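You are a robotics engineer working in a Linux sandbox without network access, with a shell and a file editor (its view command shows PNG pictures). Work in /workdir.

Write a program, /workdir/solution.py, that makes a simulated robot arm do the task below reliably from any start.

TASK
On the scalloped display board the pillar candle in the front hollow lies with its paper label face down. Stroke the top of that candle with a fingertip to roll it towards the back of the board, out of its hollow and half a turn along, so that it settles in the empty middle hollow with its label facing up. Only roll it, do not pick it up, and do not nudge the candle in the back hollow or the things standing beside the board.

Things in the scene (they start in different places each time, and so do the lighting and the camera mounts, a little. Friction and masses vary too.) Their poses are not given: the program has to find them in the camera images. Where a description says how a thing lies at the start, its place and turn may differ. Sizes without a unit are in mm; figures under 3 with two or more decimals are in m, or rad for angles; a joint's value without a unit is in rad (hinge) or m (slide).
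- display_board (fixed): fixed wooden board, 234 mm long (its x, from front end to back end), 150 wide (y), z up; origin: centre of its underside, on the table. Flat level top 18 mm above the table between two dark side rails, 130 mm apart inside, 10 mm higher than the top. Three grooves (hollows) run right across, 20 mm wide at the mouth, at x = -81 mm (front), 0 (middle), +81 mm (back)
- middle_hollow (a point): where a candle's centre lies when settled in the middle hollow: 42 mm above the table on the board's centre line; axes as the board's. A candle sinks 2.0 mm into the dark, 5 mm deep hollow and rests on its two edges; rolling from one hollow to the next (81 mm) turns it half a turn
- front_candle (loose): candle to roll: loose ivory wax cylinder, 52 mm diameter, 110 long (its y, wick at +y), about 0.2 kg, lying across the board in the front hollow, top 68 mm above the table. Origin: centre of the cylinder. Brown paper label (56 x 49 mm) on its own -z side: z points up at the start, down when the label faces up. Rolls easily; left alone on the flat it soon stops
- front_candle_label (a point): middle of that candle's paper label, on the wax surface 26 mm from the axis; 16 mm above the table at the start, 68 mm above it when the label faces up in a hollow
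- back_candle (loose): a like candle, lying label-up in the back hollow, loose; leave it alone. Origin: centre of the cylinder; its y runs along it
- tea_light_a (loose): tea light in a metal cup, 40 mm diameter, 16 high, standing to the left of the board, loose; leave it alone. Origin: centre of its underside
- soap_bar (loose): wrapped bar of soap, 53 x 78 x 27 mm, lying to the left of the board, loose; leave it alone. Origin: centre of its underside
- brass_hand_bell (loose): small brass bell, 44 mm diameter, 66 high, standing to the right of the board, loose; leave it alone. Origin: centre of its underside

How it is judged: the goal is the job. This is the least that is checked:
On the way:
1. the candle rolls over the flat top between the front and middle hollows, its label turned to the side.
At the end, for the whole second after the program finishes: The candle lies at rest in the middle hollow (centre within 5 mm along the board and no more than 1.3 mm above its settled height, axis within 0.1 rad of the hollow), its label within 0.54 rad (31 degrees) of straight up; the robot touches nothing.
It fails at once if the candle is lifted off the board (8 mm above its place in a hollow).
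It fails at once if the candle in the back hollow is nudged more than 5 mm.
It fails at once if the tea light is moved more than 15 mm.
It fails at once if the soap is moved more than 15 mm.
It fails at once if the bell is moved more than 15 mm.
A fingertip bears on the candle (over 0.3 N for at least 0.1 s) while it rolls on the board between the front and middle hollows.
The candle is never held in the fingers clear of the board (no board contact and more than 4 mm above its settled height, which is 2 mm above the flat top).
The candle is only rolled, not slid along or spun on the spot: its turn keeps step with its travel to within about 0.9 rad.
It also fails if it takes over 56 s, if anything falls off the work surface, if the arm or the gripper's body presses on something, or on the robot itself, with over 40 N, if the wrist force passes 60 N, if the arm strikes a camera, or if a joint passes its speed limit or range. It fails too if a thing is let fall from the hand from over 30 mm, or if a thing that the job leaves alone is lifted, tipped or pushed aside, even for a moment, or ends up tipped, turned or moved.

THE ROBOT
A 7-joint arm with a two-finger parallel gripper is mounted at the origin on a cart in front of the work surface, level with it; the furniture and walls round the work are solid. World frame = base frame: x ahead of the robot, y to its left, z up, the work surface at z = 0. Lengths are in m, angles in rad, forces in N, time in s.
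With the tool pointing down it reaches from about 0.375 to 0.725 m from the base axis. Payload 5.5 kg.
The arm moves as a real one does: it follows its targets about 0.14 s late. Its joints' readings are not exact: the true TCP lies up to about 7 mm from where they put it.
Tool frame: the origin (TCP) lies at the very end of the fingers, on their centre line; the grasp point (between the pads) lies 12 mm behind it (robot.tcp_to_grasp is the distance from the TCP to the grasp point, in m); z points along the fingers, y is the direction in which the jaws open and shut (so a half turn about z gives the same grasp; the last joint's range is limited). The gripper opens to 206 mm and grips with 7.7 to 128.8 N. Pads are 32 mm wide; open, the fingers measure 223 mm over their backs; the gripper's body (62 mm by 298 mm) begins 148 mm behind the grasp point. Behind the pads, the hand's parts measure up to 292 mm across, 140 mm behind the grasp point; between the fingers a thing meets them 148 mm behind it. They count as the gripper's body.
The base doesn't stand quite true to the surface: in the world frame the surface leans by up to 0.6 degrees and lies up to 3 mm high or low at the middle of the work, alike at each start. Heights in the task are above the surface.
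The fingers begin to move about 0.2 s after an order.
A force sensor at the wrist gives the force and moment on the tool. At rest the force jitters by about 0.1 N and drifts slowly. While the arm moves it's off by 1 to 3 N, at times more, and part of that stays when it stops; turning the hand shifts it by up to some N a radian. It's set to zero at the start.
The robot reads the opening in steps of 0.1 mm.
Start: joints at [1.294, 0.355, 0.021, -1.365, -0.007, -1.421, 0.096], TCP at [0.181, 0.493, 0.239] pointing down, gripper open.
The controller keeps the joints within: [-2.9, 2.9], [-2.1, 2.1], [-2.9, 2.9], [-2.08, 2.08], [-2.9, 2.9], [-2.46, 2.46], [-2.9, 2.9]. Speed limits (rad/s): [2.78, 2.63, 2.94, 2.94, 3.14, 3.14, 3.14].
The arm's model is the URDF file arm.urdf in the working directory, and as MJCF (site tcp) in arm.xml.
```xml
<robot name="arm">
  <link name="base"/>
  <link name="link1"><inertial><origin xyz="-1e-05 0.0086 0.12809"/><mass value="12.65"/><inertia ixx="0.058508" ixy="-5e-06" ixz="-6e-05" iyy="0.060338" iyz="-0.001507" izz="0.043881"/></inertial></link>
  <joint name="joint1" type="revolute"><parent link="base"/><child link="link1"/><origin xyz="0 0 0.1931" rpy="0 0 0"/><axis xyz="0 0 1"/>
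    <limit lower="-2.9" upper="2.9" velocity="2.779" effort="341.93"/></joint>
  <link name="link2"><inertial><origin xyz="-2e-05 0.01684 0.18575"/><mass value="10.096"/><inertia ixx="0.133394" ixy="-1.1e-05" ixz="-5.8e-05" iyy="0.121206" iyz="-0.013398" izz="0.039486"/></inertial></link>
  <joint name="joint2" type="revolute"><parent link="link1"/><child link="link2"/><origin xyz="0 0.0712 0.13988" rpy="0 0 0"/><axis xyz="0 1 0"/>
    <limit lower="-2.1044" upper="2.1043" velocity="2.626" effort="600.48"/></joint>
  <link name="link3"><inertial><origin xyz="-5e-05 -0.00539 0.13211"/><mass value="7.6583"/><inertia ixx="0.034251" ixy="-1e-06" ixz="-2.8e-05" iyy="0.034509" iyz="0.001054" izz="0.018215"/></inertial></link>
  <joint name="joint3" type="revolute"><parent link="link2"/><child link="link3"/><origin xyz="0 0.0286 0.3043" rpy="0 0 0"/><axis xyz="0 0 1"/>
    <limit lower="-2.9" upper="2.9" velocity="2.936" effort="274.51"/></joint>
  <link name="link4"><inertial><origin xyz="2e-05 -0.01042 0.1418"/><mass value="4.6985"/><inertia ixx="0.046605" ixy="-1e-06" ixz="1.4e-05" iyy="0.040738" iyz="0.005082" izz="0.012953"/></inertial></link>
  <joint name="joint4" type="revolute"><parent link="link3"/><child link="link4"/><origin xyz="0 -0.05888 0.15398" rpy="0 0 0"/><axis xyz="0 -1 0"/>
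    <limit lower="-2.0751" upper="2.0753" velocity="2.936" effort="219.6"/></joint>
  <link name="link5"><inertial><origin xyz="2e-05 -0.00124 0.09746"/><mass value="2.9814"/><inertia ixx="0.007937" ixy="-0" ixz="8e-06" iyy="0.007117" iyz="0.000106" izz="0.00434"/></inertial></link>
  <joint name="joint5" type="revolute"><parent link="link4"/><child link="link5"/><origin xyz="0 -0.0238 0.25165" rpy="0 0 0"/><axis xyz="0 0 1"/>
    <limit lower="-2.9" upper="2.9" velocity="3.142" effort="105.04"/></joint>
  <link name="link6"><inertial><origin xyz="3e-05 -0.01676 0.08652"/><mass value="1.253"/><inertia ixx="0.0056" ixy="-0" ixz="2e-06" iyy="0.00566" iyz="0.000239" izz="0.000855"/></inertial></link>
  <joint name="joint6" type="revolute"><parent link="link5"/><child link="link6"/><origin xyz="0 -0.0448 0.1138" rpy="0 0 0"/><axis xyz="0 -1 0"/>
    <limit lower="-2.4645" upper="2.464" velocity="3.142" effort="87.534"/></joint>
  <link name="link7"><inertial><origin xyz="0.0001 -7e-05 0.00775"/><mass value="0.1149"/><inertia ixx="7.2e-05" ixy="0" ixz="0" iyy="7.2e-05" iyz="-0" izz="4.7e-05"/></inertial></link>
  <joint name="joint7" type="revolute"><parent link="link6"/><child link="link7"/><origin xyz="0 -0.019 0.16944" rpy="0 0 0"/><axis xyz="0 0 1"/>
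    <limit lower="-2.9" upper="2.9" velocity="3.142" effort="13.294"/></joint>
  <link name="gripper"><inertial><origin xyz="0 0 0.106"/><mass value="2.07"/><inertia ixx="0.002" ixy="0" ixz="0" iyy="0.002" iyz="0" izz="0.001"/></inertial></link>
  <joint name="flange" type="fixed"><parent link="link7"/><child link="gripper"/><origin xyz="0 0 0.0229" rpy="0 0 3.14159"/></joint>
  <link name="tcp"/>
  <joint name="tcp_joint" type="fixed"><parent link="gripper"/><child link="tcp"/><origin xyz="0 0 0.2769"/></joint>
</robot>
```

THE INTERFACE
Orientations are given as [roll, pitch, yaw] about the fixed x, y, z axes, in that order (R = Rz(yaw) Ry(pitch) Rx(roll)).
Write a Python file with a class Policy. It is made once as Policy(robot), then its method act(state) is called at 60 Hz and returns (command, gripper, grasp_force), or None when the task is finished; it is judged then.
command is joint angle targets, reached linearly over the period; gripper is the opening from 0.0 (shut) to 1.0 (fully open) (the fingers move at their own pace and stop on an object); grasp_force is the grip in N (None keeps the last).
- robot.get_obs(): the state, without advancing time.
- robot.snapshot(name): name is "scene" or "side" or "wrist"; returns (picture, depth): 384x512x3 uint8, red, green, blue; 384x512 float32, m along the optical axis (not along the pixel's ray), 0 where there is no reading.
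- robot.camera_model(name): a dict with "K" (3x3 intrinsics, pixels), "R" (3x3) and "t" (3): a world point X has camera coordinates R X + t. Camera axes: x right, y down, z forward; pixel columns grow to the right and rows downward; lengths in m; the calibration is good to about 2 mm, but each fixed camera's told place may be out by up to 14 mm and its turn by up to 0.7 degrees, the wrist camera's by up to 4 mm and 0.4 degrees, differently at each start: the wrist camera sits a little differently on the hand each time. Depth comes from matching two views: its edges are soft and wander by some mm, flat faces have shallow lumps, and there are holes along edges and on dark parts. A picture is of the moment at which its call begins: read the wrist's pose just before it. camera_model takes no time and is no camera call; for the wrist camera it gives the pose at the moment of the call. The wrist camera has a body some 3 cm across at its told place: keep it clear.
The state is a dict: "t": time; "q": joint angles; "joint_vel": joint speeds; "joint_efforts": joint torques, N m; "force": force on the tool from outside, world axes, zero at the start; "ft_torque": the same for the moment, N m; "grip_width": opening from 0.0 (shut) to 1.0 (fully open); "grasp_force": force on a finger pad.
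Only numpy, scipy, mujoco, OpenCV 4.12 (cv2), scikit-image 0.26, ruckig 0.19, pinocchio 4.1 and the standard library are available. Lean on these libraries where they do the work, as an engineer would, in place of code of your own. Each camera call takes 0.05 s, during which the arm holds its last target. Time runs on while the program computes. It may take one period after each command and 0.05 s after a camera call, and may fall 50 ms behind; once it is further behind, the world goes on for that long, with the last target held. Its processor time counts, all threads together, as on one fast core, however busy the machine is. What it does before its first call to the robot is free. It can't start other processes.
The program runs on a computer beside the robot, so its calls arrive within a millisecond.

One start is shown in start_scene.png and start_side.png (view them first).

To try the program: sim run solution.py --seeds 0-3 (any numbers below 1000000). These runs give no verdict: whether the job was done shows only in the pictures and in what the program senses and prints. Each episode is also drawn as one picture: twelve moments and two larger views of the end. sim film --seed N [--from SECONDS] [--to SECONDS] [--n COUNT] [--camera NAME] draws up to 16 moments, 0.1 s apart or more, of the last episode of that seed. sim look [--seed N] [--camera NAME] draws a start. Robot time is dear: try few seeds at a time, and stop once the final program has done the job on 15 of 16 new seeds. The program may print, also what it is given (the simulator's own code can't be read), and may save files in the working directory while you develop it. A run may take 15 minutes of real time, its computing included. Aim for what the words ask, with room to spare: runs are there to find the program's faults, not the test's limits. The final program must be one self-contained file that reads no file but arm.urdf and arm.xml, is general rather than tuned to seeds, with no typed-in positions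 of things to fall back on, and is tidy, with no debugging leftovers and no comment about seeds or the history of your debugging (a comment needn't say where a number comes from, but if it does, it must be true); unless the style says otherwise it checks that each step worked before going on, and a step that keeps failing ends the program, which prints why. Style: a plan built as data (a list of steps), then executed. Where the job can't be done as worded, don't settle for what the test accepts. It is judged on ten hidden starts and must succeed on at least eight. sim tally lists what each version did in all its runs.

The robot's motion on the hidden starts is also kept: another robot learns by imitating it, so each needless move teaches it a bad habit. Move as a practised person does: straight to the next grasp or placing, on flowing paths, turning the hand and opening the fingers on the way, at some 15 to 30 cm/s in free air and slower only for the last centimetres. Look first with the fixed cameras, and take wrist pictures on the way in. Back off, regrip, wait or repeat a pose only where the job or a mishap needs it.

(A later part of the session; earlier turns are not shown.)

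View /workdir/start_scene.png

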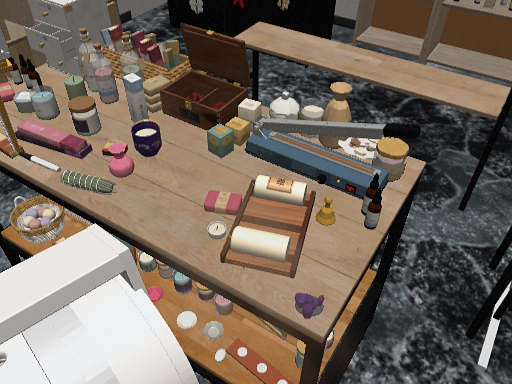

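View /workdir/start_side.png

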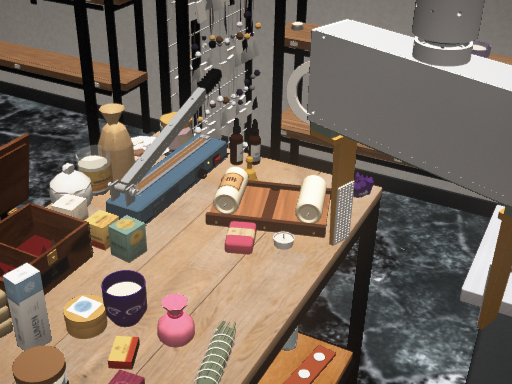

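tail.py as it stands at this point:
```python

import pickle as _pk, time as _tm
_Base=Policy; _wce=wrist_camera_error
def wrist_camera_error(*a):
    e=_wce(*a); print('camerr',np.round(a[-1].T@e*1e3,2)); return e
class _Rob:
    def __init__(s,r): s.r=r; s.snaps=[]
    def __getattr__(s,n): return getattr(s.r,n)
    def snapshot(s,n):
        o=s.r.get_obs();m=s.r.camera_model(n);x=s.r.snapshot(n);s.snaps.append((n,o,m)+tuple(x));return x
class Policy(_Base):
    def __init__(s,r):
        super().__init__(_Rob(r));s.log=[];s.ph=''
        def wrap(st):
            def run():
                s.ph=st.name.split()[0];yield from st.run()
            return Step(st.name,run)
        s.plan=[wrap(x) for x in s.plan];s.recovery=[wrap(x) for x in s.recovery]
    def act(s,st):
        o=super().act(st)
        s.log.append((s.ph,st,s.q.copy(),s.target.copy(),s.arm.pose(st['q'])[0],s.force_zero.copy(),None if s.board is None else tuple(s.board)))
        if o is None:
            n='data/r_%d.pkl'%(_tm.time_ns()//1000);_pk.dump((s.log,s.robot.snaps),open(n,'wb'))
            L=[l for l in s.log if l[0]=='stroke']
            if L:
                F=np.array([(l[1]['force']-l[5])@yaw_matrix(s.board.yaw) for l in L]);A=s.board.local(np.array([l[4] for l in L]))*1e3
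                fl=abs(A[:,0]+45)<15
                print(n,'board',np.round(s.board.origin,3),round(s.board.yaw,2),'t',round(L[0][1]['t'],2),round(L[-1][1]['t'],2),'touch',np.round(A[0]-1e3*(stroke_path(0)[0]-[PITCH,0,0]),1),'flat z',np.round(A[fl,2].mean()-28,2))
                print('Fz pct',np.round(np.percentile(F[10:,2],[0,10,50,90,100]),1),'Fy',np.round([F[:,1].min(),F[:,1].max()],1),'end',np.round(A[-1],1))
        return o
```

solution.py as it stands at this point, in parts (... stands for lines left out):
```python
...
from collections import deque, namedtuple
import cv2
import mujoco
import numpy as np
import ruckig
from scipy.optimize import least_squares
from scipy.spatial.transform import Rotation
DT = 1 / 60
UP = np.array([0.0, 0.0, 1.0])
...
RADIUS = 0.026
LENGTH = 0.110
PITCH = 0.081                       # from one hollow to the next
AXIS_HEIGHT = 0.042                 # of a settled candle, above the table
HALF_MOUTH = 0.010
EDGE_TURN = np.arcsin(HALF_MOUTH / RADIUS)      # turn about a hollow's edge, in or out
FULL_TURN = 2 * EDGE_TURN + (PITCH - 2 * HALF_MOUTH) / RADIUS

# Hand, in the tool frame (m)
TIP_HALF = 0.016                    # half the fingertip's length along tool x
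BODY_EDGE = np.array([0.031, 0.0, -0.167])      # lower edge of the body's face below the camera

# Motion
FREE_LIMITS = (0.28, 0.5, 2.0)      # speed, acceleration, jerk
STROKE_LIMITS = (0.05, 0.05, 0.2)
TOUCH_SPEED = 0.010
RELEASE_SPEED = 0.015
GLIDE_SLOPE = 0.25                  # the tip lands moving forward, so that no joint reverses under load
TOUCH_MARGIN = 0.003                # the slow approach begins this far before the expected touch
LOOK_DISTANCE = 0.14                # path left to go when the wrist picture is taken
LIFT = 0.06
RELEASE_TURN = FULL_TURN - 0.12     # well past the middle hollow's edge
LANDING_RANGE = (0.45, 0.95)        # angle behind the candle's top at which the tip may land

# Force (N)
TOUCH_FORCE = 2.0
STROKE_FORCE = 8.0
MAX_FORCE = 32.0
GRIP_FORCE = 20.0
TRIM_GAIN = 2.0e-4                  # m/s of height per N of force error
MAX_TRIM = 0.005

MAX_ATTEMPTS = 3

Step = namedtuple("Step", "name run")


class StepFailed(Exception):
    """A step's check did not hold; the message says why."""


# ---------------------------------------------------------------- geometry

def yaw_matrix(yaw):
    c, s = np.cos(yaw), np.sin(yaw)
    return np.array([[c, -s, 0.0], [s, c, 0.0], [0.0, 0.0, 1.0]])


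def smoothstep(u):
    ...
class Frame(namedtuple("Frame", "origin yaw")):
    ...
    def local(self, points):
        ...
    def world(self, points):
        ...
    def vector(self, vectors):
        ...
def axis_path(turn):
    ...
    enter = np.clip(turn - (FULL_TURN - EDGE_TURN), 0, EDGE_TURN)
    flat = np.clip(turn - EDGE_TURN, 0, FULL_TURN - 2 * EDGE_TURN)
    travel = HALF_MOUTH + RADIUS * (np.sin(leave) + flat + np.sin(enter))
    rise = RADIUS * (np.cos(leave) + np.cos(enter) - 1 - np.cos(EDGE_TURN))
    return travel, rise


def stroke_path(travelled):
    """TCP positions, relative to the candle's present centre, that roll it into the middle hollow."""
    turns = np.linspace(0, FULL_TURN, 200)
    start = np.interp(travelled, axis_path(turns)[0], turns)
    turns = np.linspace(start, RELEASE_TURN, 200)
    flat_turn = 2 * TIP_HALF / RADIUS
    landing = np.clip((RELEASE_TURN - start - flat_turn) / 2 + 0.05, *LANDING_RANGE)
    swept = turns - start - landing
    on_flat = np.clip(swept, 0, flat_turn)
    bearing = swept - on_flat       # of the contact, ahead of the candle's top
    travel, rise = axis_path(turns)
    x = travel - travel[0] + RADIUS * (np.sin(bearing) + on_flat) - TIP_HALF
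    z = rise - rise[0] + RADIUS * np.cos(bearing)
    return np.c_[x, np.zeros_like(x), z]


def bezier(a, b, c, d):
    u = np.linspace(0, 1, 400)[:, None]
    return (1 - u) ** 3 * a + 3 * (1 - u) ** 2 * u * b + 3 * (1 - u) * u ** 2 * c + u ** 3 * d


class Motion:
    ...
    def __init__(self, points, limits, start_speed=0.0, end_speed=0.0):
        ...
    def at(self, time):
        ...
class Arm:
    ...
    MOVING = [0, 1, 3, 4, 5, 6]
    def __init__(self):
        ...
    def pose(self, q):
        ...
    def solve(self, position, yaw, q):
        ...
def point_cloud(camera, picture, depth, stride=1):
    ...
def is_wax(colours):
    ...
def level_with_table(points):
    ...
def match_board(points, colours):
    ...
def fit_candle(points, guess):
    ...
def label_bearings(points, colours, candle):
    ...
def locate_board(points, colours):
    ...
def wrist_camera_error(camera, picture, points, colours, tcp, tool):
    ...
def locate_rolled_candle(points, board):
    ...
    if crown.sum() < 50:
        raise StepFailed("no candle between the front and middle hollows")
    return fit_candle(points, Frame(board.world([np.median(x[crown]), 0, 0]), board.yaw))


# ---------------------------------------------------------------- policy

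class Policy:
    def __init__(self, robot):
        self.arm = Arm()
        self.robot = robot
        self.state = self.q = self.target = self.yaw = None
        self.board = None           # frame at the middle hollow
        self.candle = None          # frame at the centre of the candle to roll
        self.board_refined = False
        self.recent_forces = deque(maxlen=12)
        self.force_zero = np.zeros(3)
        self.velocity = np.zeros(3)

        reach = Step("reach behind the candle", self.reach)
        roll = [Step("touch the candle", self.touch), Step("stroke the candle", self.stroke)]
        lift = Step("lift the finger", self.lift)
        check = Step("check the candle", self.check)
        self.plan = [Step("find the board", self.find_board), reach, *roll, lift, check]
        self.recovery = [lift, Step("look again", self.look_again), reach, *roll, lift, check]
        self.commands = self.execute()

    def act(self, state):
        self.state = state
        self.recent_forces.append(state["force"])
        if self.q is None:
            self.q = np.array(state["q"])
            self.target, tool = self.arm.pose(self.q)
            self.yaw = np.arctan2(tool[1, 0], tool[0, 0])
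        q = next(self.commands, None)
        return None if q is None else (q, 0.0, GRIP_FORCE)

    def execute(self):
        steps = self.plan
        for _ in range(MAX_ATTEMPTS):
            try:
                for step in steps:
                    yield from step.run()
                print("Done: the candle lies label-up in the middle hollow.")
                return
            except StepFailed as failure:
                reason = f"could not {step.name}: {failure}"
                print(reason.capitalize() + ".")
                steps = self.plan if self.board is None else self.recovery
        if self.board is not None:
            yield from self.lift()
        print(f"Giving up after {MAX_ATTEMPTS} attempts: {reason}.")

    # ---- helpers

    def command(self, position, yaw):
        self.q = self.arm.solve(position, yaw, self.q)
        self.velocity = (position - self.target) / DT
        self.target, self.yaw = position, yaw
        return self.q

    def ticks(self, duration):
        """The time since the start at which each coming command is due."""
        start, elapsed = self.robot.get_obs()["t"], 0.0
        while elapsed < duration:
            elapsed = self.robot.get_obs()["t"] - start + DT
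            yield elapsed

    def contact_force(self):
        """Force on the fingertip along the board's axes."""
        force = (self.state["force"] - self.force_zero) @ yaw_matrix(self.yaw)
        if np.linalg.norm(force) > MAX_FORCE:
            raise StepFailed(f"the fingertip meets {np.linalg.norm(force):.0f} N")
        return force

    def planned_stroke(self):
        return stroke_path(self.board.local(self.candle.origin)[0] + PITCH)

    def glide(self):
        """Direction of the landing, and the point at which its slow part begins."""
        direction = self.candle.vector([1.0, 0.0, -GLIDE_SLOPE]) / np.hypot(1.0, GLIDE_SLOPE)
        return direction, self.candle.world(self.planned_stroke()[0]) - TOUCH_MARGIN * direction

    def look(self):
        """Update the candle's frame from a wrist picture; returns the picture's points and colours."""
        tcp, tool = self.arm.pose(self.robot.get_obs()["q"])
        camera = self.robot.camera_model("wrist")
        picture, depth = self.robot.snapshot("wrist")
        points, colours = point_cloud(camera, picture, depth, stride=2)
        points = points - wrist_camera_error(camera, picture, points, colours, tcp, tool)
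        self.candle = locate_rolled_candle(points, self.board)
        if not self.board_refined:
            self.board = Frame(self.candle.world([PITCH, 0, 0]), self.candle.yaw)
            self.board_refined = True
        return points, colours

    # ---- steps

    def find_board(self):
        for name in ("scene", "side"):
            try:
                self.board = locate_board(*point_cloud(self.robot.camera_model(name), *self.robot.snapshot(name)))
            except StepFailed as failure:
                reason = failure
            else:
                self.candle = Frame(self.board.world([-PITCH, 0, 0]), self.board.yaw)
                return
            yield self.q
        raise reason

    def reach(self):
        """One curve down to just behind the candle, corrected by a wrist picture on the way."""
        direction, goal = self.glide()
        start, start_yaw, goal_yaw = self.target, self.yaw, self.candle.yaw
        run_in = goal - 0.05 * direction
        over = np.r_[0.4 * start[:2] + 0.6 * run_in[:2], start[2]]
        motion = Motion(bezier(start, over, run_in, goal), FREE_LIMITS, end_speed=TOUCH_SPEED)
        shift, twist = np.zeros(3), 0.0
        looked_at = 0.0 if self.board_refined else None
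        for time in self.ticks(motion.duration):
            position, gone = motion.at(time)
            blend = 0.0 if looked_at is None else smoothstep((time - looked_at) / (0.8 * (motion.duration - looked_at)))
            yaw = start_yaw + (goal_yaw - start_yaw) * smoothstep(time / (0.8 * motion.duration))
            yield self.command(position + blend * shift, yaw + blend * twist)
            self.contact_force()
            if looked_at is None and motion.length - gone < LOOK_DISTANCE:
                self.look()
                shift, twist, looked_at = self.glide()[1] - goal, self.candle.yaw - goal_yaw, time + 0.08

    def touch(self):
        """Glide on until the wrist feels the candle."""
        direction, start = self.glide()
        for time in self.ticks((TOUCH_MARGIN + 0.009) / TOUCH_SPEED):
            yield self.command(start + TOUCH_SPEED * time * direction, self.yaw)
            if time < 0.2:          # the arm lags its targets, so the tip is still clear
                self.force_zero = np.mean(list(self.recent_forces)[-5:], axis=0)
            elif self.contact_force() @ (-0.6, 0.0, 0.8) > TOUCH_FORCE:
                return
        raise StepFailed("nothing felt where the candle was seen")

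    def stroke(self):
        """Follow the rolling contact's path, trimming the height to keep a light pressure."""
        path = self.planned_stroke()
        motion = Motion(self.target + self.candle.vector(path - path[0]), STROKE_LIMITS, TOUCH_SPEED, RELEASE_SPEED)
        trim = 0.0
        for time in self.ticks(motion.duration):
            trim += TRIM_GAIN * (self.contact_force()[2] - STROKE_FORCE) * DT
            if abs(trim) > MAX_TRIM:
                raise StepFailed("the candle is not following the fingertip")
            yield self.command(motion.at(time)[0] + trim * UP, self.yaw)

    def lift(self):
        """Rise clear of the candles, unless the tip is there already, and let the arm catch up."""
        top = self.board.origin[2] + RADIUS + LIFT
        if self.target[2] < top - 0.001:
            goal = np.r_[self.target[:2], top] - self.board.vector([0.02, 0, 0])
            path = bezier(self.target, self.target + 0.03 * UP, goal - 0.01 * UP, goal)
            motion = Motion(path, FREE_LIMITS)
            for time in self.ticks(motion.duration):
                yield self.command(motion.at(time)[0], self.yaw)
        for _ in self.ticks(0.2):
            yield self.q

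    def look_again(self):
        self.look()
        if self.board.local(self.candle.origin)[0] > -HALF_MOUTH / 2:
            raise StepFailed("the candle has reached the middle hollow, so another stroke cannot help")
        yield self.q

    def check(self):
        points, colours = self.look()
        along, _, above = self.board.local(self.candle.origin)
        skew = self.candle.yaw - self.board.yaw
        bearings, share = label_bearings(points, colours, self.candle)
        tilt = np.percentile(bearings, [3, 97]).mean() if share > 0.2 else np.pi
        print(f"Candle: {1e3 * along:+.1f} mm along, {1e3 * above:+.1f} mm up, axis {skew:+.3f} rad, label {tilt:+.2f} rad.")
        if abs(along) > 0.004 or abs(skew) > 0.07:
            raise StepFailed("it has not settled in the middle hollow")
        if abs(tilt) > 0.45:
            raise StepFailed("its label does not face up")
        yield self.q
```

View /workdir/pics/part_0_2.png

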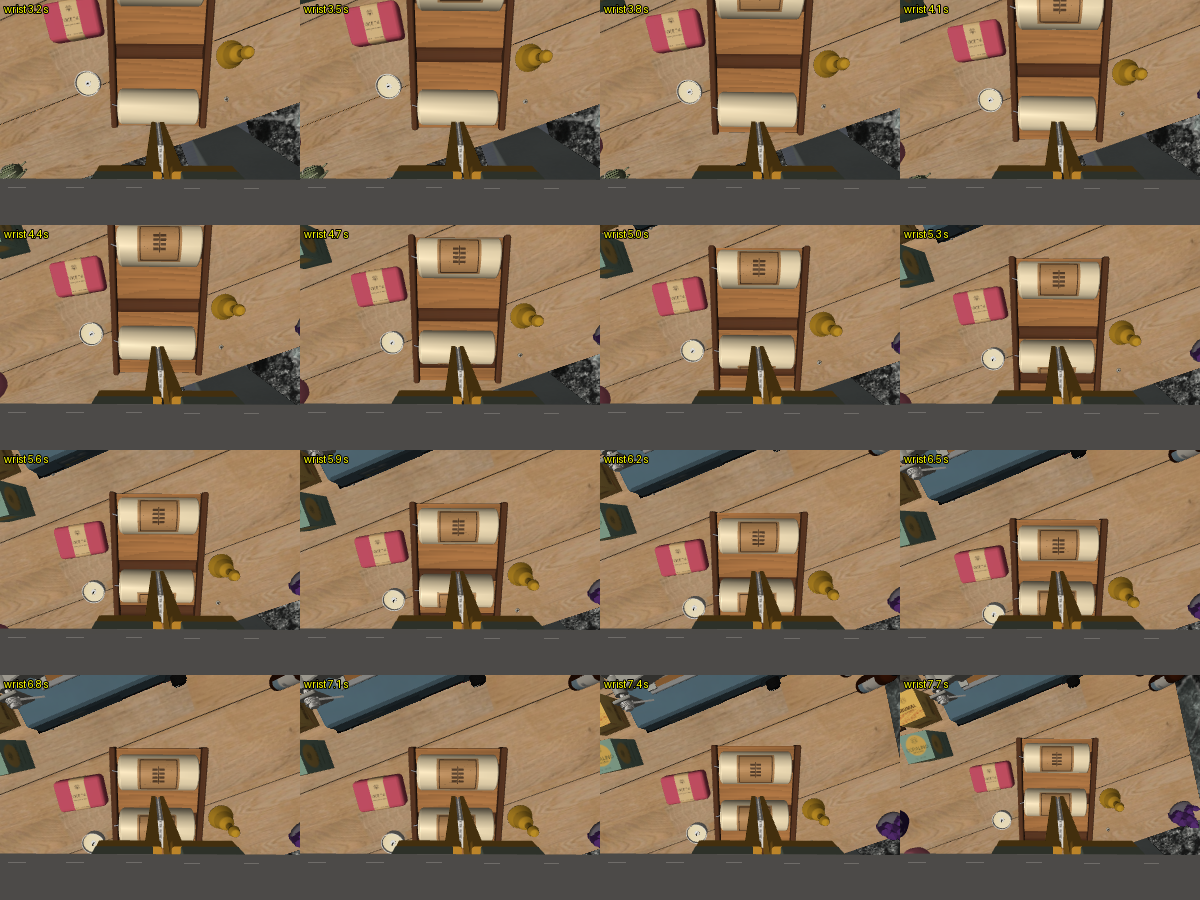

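```bash
cd /workdir; cat solution.py tail.py > dev2.py; cat >> dev2.py <<'E'
STROKE_LIMITS=(0.025,0.05,0.2);MAX_FORCE=40
_P2=Policy
class Policy(_P2):
    def act(s,st):
        if s.ph in('stroke','touch') and len(s.log)%10==0: s.robot.snapshot('wrist')
        return super().act(st)
E
sim run dev2.py --seeds 2; cat > v5.py <<'E'
import pickle,glob,sys
from solution import *
np.set_printoptions(precision=2,suppress=True,linewidth=220)
log,sn=pickle.load(open(sorted(glob.glob('data/r_*'))[-1],'rb'));b=Frame(*log[-1][6]);arm=Arm()
for n,o,m,im,dp in sn[1:]:
    p,R=arm.pose(o['q']);P,C=point_cloud(m,im,dp,1);e=wrist_camera_error(m,im,P,C,p,R) if o['t']<2.2 else e
    P=P-e;k=abs(((P-p)@R)[:,1])>.02;c=locate_rolled_candle(P[k],b)
    A=b.local(p)*1e3;Cc=b.local(c.origin)*1e3;d=Cc-A;ex=d[0]-np.clip(d[0],-16,16)
    print('%.2f'%o['t'],'tip',A,'candle',Cc,'yaw %.3f'%(c.yaw-b.yaw),'rel %.1f'%d[0],'theta %.1f'%np.degrees(np.arctan2(-ex,-d[2])),'gap %.2f'%(np.hypot(ex,d[2])-26),(o['force']-log[-1][5])@yaw_matrix(b.yaw))
E
python3 v5.py
```

```text
seed 2: ran (12.13 s, 0.05 s of it while the program computed)
  peaks (forces smoothed over 0.04 s; joint_speed as a share of its limit): {'wrist_N': 25.77, 'joint_speed': 0.26}
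  printed:
    camerr [-2.79  0.    1.02]
    camerr [-2.94 -0.    0.99]
    Candle: -0.9 mm along, +0.1 mm up, axis -0.012 rad, label +0.11 rad.
    Done: the candle lies label-up in the middle hollow.
    data/r_1799219498442864.pkl board [0.541 0.165 0.042] -0.37 t 2.93 9.37 touch [ 1.5  0.2 -0.4] flat z 0.25
    Fz pct [-0.5  0.2  5.2 18.1 25.6] Fy [-3.  2.] end [33.5 -0.  17.8]
seed 2 drawn, picture: /workdir/pics/film_10_2.png
1 run
1.43 tip [-264.98   66.07  123.39] candle [-81.    -0.17   0.02] yaw -0.000 rel 184.0 theta -53.7 gap 182.42 [ 0.61 -0.39 -0.63]
2.43 tip [-121.92    1.03   16.87] candle [-81.93   0.06  -0.11] yaw -0.005 rel 40.0 theta -54.7 gap 3.39 [0.04 0.02 0.06]
2.65 tip [-120.2     0.52   15.98] candle [-81.95   0.23  -0.04] yaw -0.006 rel 38.3 theta -54.2 gap 1.42 [-0.2  -0.11 -0.12]
2.87 tip [-117.27    0.22   15.11] candle [-81.63  -0.06  -0.11] yaw -0.008 rel 35.6 theta -52.2 gap -1.15 [-1.51 -0.07  0.79]
3.08 tip [-114.94    0.27   14.65] candle [-80.91   0.14   0.07] yaw -0.006 rel 34.0 theta -51.0 gap -2.81 [-3.16 -0.65  3.  ]
3.30 tip [-111.76    1.55   15.84] candle [-79.18   0.72   0.69] yaw -0.011 rel 32.6 theta -47.6 gap -3.54 [-2.58 -1.62  3.19]
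3.52 tip [-108.53    1.     18.23] candle [-76.99   0.41   1.32] yaw -0.009 rel 31.5 theta -42.6 gap -3.03 [-1.81  0.45  2.57]
3.73 tip [-103.83    0.54   20.5 ] candle [-74.12   0.33   1.82] yaw -0.012 rel 29.7 theta -36.3 gap -2.83 [-1.71  0.75  2.94]
3.95 tip [-99.03   0.24  22.21] candle [-71.48   0.49   2.02] yaw -0.013 rel 27.6 theta -29.8 gap -2.74 [-1.23  1.49  3.37]
4.17 tip [-93.99   0.08  23.47] candle [-68.66   0.45   2.05] yaw -0.012 rel 25.3 theta -23.5 gap -2.64 [-1.87  1.19  3.94]
4.38 tip [-88.75   0.07  24.47] candle [-65.91   0.32   2.03] yaw -0.010 rel 22.8 theta -17.0 gap -2.54 [-1.29  1.44  4.6 ]
4.60 tip [-83.43   0.11  25.24] candle [-63.19   0.38   2.06] yaw -0.009 rel 20.2 theta -10.4 gap -2.44 [-1.    1.64  5.55]
4.82 tip [-78.02   0.18  25.79] candle [-60.38   0.6    1.96] yaw -0.007 rel 17.6 theta -3.9 gap -2.11 [-2.92  0.99 14.  ]
5.03 tip [-72.02   0.26  27.11] candle [-57.31   0.6    1.9 ] yaw -0.008 rel 14.7 theta -0.0 gap -0.79 [-2.82 -2.27 25.14]
5.25 tip [-66.44   0.24  27.66] candle [-54.43   0.5    1.93] yaw -0.010 rel 12.0 theta -0.0 gap -0.27 [-1.31 -1.79 22.38]
5.47 tip [-61.11   0.18  27.96] candle [-51.77   0.41   1.92] yaw -0.010 rel 9.3 theta -0.0 gap 0.05 [-0.82 -1.45 18.02]
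5.68 tip [-55.85   0.11  28.12] candle [-49.2    0.51   1.97] yaw -0.009 rel 6.7 theta -0.0 gap 0.16 [-0.33 -0.71 14.23]
5.90 tip [-50.58   0.07  28.22] candle [-46.58   0.49   1.93] yaw -0.010 rel 4.0 theta -0.0 gap 0.29 [-0.4  -0.46 12.21]
6.12 tip [-45.28   0.02  28.27] candle [-43.95   0.42   1.98] yaw -0.009 rel 1.3 theta -0.0 gap 0.29 [-0.57 -0.18 10.63]
6.33 tip [-39.95  -0.01  28.31] candle [-41.26   0.57   2.01] yaw -0.008 rel -1.3 theta -0.0 gap 0.30 [-0.38 -0.04  9.75]
6.55 tip [-34.62  -0.03  28.33] candle [-38.63   0.51   2.05] yaw -0.009 rel -4.0 theta -0.0 gap 0.28 [-0.18 -0.1   9.27]
6.77 tip [-29.28  -0.06  28.34] candle [-35.95   0.64   2.03] yaw -0.008 rel -6.7 theta -0.0 gap 0.31 [-0.06  0.06  8.91]
6.98 tip [-23.94  -0.07  28.35] candle [-33.21   0.53   2.03] yaw -0.010 rel -9.3 theta -0.0 gap 0.32 [-0.24 -0.44  9.11]
7.20 tip [-18.6   -0.08  28.35] candle [-30.51   0.72   2.04] yaw -0.009 rel -11.9 theta -0.0 gap 0.31 [-0.34 -0.57  8.58]
7.42 tip [-13.08  -0.14  28.33] candle [-27.91   0.5    2.1 ] yaw -0.011 rel -14.8 theta -0.0 gap 0.23 [-0.03 -0.05  6.5 ]
7.63 tip [-7.78 -0.18 28.17] candle [-25.24   0.54   2.12] yaw -0.008 rel -17.5 theta 3.2 gap 0.09 [0.08 0.08 4.47]
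7.85 tip [-2.64 -0.28 27.75] candle [-22.84   0.69   2.24] yaw -0.010 rel -20.2 theta 9.4 gap -0.15 [-0.45 -0.45  0.53]
8.07 tip [ 2.83 -0.06 27.29] candle [-20.06   0.73   2.21] yaw -0.011 rel -22.9 theta 15.3 gap 0.01 [-0.45 -0.05  0.78]
8.28 tip [ 8.46 -0.12 26.58] candle [-17.18   0.53   2.24] yaw -0.010 rel -25.6 theta 21.6 gap 0.18 [-0.34 -0.23  0.36]
8.50 tip [13.77 -0.06 25.45] candle [-14.35   0.49   2.29] yaw -0.008 rel -28.1 theta 27.6 gap 0.14 [ 0.12 -0.43  0.23]
8.72 tip [19.03  0.02 24.03] candle [-11.46   0.82   2.28] yaw -0.008 rel -30.5 theta 33.7 gap 0.14 [ 0.01 -0.14 -0.08]
8.93 tip [24.21  0.07 22.29] candle [-8.61  0.75  2.04] yaw -0.010 rel -32.8 theta 39.7 gap 0.32 [-0.06 -0.05 -0.  ]
9.15 tip [29.44 -0.04 20.16] candle [-4.67  0.64  1.31] yaw -0.010 rel -34.1 theta 43.9 gap 0.14 [ 0.53 -0.39 -0.1 ]
9.37 tip [33.48 -0.02 17.79] candle [-1.78  0.74  0.26] yaw -0.007 rel -35.3 theta 47.7 gap 0.05 [ 0.4   0.1  -0.03]
10.72 tip [15.75 -0.03 86.06] candle [-1.15 -0.03  0.05] yaw -0.012 rel -16.9 theta 0.6 gap 60.01 [ 0.06  0.1  -0.22]
```

```bash
cd /workdir; cat > ed.py <<'E'
s=open('solution.py').read()
def rep(a,b,new):
    global s
    i=s.index(a);j=s.index(b,i) if b else len(s);s=s[:i]+new+s[j:]
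rep('# Motion\n','class StepFailed','''# Motion
FREE_LIMITS = (0.28, 0.5, 2.0)      # speed, acceleration, jerk
STROKE_LIMITS = (0.055, 0.06, 0.3)
LANDING_SPEED = 0.02
RELEASE_SPEED = 0.015
GLIDE = np.array([0.006, 0.0, -0.0015])     # the tip lands moving forward: a joint that reverses sticks
LOOK_DISTANCES = (0.14, 0.03)       # path left to go when the wrist pictures are taken
LIFT = 0.06
RELEASE_TURN = FULL_TURN - 0.10     # well past the middle hollow's edge
LANDING_RANGE = (0.45, 0.95)        # angle behind the candle's top at which the tip may land

# Contact: soft on the fingertip's edges, stiff on its flat end
EDGE_STIFFNESS = 1500.0             # N/m
FLAT_STIFFNESS = 18000.0
EDGE_PRESS = 0.0015                 # how far the tip is aimed into the wax (m)
FLAT_PRESS = 0.00035
EDGE_TRIM_RATE = 1.5                # 1/s, at which an error of pressure is taken out
FLAT_TRIM_RATE = 3.5
MAX_TRIM = 0.0035
TOUCH_FORCE = 1.0
MAX_FORCE = 32.0
GRIP_FORCE = 20.0

MAX_ATTEMPTS = 3

Step = namedtuple("Step", "name run needed", defaults=[lambda: True])
Stroke = namedtuple("Stroke", "points press flatness")


''')
rep('def stroke_path','def bezier','''def plan_stroke(travelled):
    """TCP positions, relative to the candle's present centre, that roll it into the middle hollow.

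    With each goes the depth of the press and the flatness of the contact (1 on the tip's flat end).
    """
    turns = np.linspace(0, FULL_TURN, 200)
    start = min(np.interp(travelled, axis_path(turns)[0], turns), FULL_TURN - EDGE_TURN)
    turns = np.linspace(start, RELEASE_TURN, 200)
    flat_turn = 2 * TIP_HALF / RADIUS
    landing = np.clip((RELEASE_TURN - start - flat_turn) / 2 + 0.05, *LANDING_RANGE)
    swept = turns - start - landing
    on_flat = np.clip(swept, 0, flat_turn)
    bearing = swept - on_flat       # of the contact, ahead of the candle's top
    press = FLAT_PRESS + (EDGE_PRESS - FLAT_PRESS) * smoothstep((abs(bearing) - 0.1) / 0.5)
    travel, rise = axis_path(turns)
    x = travel - travel[0] + (RADIUS - press) * np.sin(bearing) + RADIUS * on_flat - TIP_HALF
    z = rise - rise[0] + (RADIUS - press) * np.cos(bearing)
    return Stroke(np.c_[x, np.zeros_like(x), z], press, 1 - smoothstep(abs(bearing) / 0.15))


def trim_speed(force, press, flatness):
    """Upward speed that brings the fingertip's load to the one planned for this point of the stroke."""
    on_edge = EDGE_TRIM_RATE * np.clip(force / EDGE_STIFFNESS - press, -EDGE_PRESS, EDGE_PRESS)
    on_flat = FLAT_TRIM_RATE * (force / FLAT_STIFFNESS - press)
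    return flatness * on_flat + (1 - flatness) * on_edge


''')
rep('class Policy:',None,'''class Policy:
    def __init__(self, robot):
        self.arm = Arm()
        self.robot = robot
        self.state = self.q = self.target = self.yaw = None
        self.board = None           # frame at the middle hollow
        self.candle = None          # frame at the centre of the candle to roll
        self.untouched = True       # until it is touched, the candle marks the front hollow
        self.recent_forces = deque(maxlen=12)

        lift = Step("lift the finger", self.lift, self.is_low)
        job = [
            Step("reach behind the candle", self.reach, self.is_short),
            Step("stroke the candle", self.stroke, self.is_short),
            lift,
            Step("confirm the result", self.confirm),
        ]
        self.plan = [Step("find the board", self.find_board), *job]
        self.recovery = [lift, Step("find the candle again", self.settle_and_look), *job]
        self.commands = self.execute()

    def act(self, state):
        self.state = state
        self.recent_forces.append(state["force"])
        if self.q is None:
            self.q = np.array(state["q"])
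            self.target, tool = self.arm.pose(self.q)
            self.yaw = np.arctan2(tool[1, 0], tool[0, 0])
        q = next(self.commands, None)
        return None if q is None else (q, 0.0, GRIP_FORCE)

    def execute(self):
        for attempt in range(1, MAX_ATTEMPTS + 1):
            try:
                for step in self.plan if self.board is None else self.recovery:
                    if step.needed():
                        yield from step.run()
            except StepFailed as failure:
                print(f"Attempt {attempt}: could not {step.name}: {failure}.")
            else:
                print("Done: the candle lies label-up in the middle hollow.")
                return
        if self.is_low():
            yield from self.lift()
        print(f"Giving up after {MAX_ATTEMPTS} attempts.")

    # ---- helpers

    def is_low(self):
        return self.board is not None and self.board.local(self.target)[2] < RADIUS + 0.8 * LIFT

    def is_short(self):
        return self.board.local(self.candle.origin)[0] < -SETTLED_ALONG

    def command(self, position, yaw):
        self.q = self.arm.solve(position, yaw, self.q)
        self.target, self.yaw = position, yaw
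        return self.q

    def ticks(self, duration):
        """The time since the start at which each coming command is due."""
        start, elapsed = self.robot.get_obs()["t"], 0.0
        while elapsed < duration:
            elapsed = self.robot.get_obs()["t"] - start + DT
            yield elapsed

    def guarded_force(self, zero):
        force = self.state["force"] - zero
        if np.linalg.norm(force) > MAX_FORCE:
            raise StepFailed(f"the hand meets {np.linalg.norm(force):.0f} N")
        return force

    def planned_stroke(self):
        return plan_stroke(self.board.local(self.candle.origin)[0] + PITCH)

    def glide_start(self):
        """The pose (x, y, z, yaw) from which the tip glides onto the candle."""
        return np.r_[self.candle.world(self.planned_stroke().points[0] - GLIDE), self.candle.yaw]

    def look(self):
        """Update the candle's frame from a wrist picture; returns the scene's points and colours."""
        tcp, tool = self.arm.pose(self.robot.get_obs()["q"])
        camera = self.robot.camera_model("wrist")
        picture, depth = self.robot.snapshot("wrist")
        points, colours = point_cloud(camera, picture, depth, stride=2)
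        points = points - wrist_camera_error(camera, picture, points, colours, tcp, tool)
        x, y, z = ((points - tcp) @ tool).T
        off_finger = (abs(x) > TIP_HALF + 0.003) | (abs(y) > 0.02) | (z > 0.01)
        points, colours = points[off_finger], colours[off_finger]
        self.candle = locate_rolled_candle(points, self.board)
        if self.untouched:
            self.board = Frame(self.candle.world([PITCH, 0, 0]), self.candle.yaw)
        return points, colours

    # ---- steps

    def find_board(self):
        reasons = []
        for name in ("scene", "side"):
            try:
                self.board = locate_board(*point_cloud(self.robot.camera_model(name), *self.robot.snapshot(name)))
            except StepFailed as failure:
                reasons.append(f"{name} camera: {failure}")
                yield self.q
            else:
                self.candle = Frame(self.board.world([-PITCH, 0, 0]), self.board.yaw)
                return
        raise StepFailed("; ".join(reasons))

    def reach(self):
        """One curve down to just behind the candle, corrected by wrist pictures on the way."""
        goal, start, start_yaw, zero = self.glide_start(), self.target, self.yaw, self.state["force"]
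        run_in = goal[:3] - self.candle.vector(8 * GLIDE)
        over = np.r_[0.4 * start[:2] + 0.6 * run_in[:2], start[2]]
        motion = Motion(bezier(start, over, run_in, goal[:3]), FREE_LIMITS, end_speed=LANDING_SPEED)
        looks = list(LOOK_DISTANCES)
        corrections = []            # (time it was found, change of the goal pose); each is eased in
        for time in self.ticks(motion.duration):
            position, gone = motion.at(time)
            pose = np.r_[position, start_yaw + (goal[3] - start_yaw) * smoothstep(time / (0.8 * motion.duration))]
            for since, change in corrections:
                pose += change * smoothstep((time - since) / (0.9 * (motion.duration - since)))
            yield self.command(pose[:3], pose[3])
            self.guarded_force(zero)
            if looks and motion.length - gone < looks[0]:
                looks.pop(0)
                before = self.glide_start()
                self.look()
                corrections.append((time, self.glide_start() - before))

    def stroke(self):
        """Glide onto the candle and follow the rolling contact, trimming the height to keep a light load."""
        self.untouched = False
        stroke = self.planned_stroke()
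        path = np.vstack([self.target, self.candle.world(stroke.points)])
        motion = Motion(path, STROKE_LIMITS, LANDING_SPEED, RELEASE_SPEED)
        zero, trim, loaded_time = None, 0.0, 0.0
        for time in self.ticks(motion.duration):
            yield self.command(motion.at(time)[0] + trim * UP, self.yaw)
            along = self.candle.local(self.arm.pose(self.state["q"])[0])[0]
            if zero is None or along < stroke.points[0, 0] - 0.6 * GLIDE[0]:
                zero = np.mean(self.recent_forces, axis=0)
            load = self.guarded_force(zero)[2]
            if along > stroke.points[0, 0]:
                press, flatness = (np.interp(along, stroke.points[:, 0], v) for v in (stroke.press, stroke.flatness))
                trim += trim_speed(load, press, flatness) * DT
                loaded_time += DT * (load > TOUCH_FORCE)
            if abs(trim) > MAX_TRIM:
                raise StepFailed("the candle is not where the fingertip expects it")
        if loaded_time < 0.1:
            raise StepFailed("the fingertip felt nothing")

    def lift(self):
        """Rise clear of the candles, drawing back a little from the one in the back hollow."""
        goal = np.r_[self.target[:2], self.board.origin[2] + RADIUS + LIFT] - self.board.vector([0.02, 0, 0])
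        rise = (goal[2] - self.target[2]) * UP
        motion = Motion(bezier(self.target, self.target + rise / 2, goal - rise / 5, goal), FREE_LIMITS)
        for time in self.ticks(motion.duration):
            yield self.command(motion.at(time)[0], self.yaw)

    def settle_and_look(self):
        """Let the arm catch up with its target, then take a wrist picture."""
        for _ in self.ticks(0.15):
            yield self.q
        return self.look()

    def confirm(self):
        points, colours = yield from self.settle_and_look()
        along, skew = self.board.local(self.candle.origin)[0], self.candle.yaw - self.board.yaw
        bearings, share = label_bearings(points, colours, self.candle)
        tilt = np.percentile(bearings, [3, 97]).mean() if share > 0.2 else np.pi
        print(f"Candle {1e3 * along:+.1f} mm from the middle hollow, axis {skew:+.3f} rad, label {tilt:+.2f} rad.")
        if abs(along) > SETTLED_ALONG or abs(skew) > SETTLED_SKEW:
            raise StepFailed("the candle has not settled in the middle hollow")
        if abs(tilt) > LABEL_TILT:
            raise StepFailed("the label does not face up")
''')
s=s.replace('MAX_ATTEMPTS = 3\n','''# Accepted result (m, rad)
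SETTLED_ALONG = 0.004
SETTLED_SKEW = 0.07
LABEL_TILT = 0.45
MAX_ATTEMPTS = 3
''')
open('solution.py','w').write(s)
t=open('tail.py').read()
t=t.replace("return Step(st.name,run)","return Step(st.name,run,st.needed)").replace("s.log=[];","s.log=[];s.fz=np.zeros(3);").replace("s.force_zero.copy()","s.fz.copy()").replace("    def act(s,st):","    def guarded_force(s,z):\n        s.fz=z;return super().guarded_force(z)\n    def look(s):\n        o=super().look();print('  look t %.2f'%s.state['t'],np.round(s.candle.origin*1e3,1),round(s.candle.yaw,3));return o\n    def act(s,st):")
t=t.replace("'touch',np.round(A[0]-1e3*(stroke_path(0)[0]-[PITCH,0,0]),1),","")
open('tail.py','w').write(t)
E
python3 ed.py; cat solution.py tail.py > dev.py; sim run dev.py --seeds 1-4; python3 pl.py 4
```

View /workdir/a.png

```text
seed 1: ran (8.68 s)
  peaks (forces smoothed over 0.04 s; joint_speed as a share of its limit): {'wrist_N': 16.84, 'joint_speed': 0.22}
  printed:
    camerr [-1.8   0.   -0.35]
      look t 1.78 [480.3 143.4  41. ] 0.401
    camerr [-1.76  0.   -0.36]
      look t 2.23 [480.5 142.8  41.4] 0.396
    camerr [-1.91 -0.   -0.33]
      look t 7.33 [556.7 172.4  42.6] 0.395
    Candle +0.7 mm from the middle hollow, axis -0.002 rad, label +0.10 rad.
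    Done: the candle lies label-up in the middle hollow.
    data/r_1799219627170433.pkl board [0.555 0.174 0.041] 0.4 t 2.63 6.1 flat z 0.81
    Fz pct [-0.2  0.8  1.7 14.9 19.1] Fy [-1.4  6.2] end [30.1  0.2 18.8]
seed 2: ran (8.33 s)
  peaks (forces smoothed over 0.04 s; joint_speed as a share of its limit): {'wrist_N': 14.1, 'joint_speed': 0.26}
  printed:
    camerr [-2.81 -0.    1.02]
      look t 1.43 [465.8 194.1  42.2] -0.372
    camerr [-2.76 -0.    1.05]
      look t 1.88 [465.  193.6  42.1] -0.378
    camerr [-2.8   0.    1.02]
      look t 6.98 [539.7 163.9  42.4] -0.38
    Candle -0.6 mm from the middle hollow, axis -0.002 rad, label +0.13 rad.
    Done: the candle lies label-up in the middle hollow.
    data/r_1799219627192678.pkl board [0.54  0.164 0.042] -0.38 t 2.28 5.75 flat z 0.35
    Fz pct [-0.6  0.5  1.5 12.3 16.3] Fy [-2.   1.7] end [30.  -0.1 18. ]
seed 3: ran (8.47 s)
  peaks (forces smoothed over 0.04 s; joint_speed as a share of its limit): {'wrist_N': 13.97, 'joint_speed': 0.2}
  printed:
    camerr [-0.16  0.   -1.35]
      look t 1.55 [487.6 200.3  40.9] 0.07
    camerr [-0.23 -0.   -1.36]
      look t 2.00 [487.7 199.3  41.6] 0.065
    camerr [-0.05  0.   -1.36]
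      look t 7.12 [568.1 204.3  42.7] 0.066
    Candle -0.5 mm from the middle hollow, axis +0.001 rad, label +0.13 rad.
    Done: the candle lies label-up in the middle hollow.
    data/r_1799219626833410.pkl board [0.568 0.205 0.042] 0.06 t 2.42 5.88 flat z 1.11
    Fz pct [-0.4  1.1  2.2 13.  17.5] Fy [-1.  2.] end [30.1  0.  19.1]
seed 4: ran (8.42 s)
  peaks (forces smoothed over 0.04 s; joint_speed as a share of its limit): {'wrist_N': 15.19, 'joint_speed': 0.24}
  printed:
    camerr [ 0.81 -0.    3.36]
      look t 1.50 [506.2 208.9  41.1] -0.379
    camerr [ 0.39 -0.    3.36]
      look t 1.95 [506.1 208.2  41.7] -0.381
    camerr [0.55 0.   3.33]
      look t 7.07 [580.1 176.7  42.2] -0.384
    Candle -0.6 mm from the middle hollow, axis -0.003 rad, label +0.13 rad.
    Done: the candle lies label-up in the middle hollow.
    data/r_1799219626902333.pkl board [0.581 0.178 0.042] -0.38 t 2.37 5.83 flat z 0.99
    Fz pct [-0.3  0.7  2.1 13.  17.7] Fy [-1.9  1.7] end [30.1 -0.  18.7]
seed 1 drawn, picture: /workdir/pics/film_14_1.png
seed 2 drawn, picture: /workdir/pics/film_14_2.png
seed 3 drawn, picture: /workdir/pics/film_14_3.png
seed 4 drawn, picture: /workdir/pics/film_14_4.png
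4 run
```

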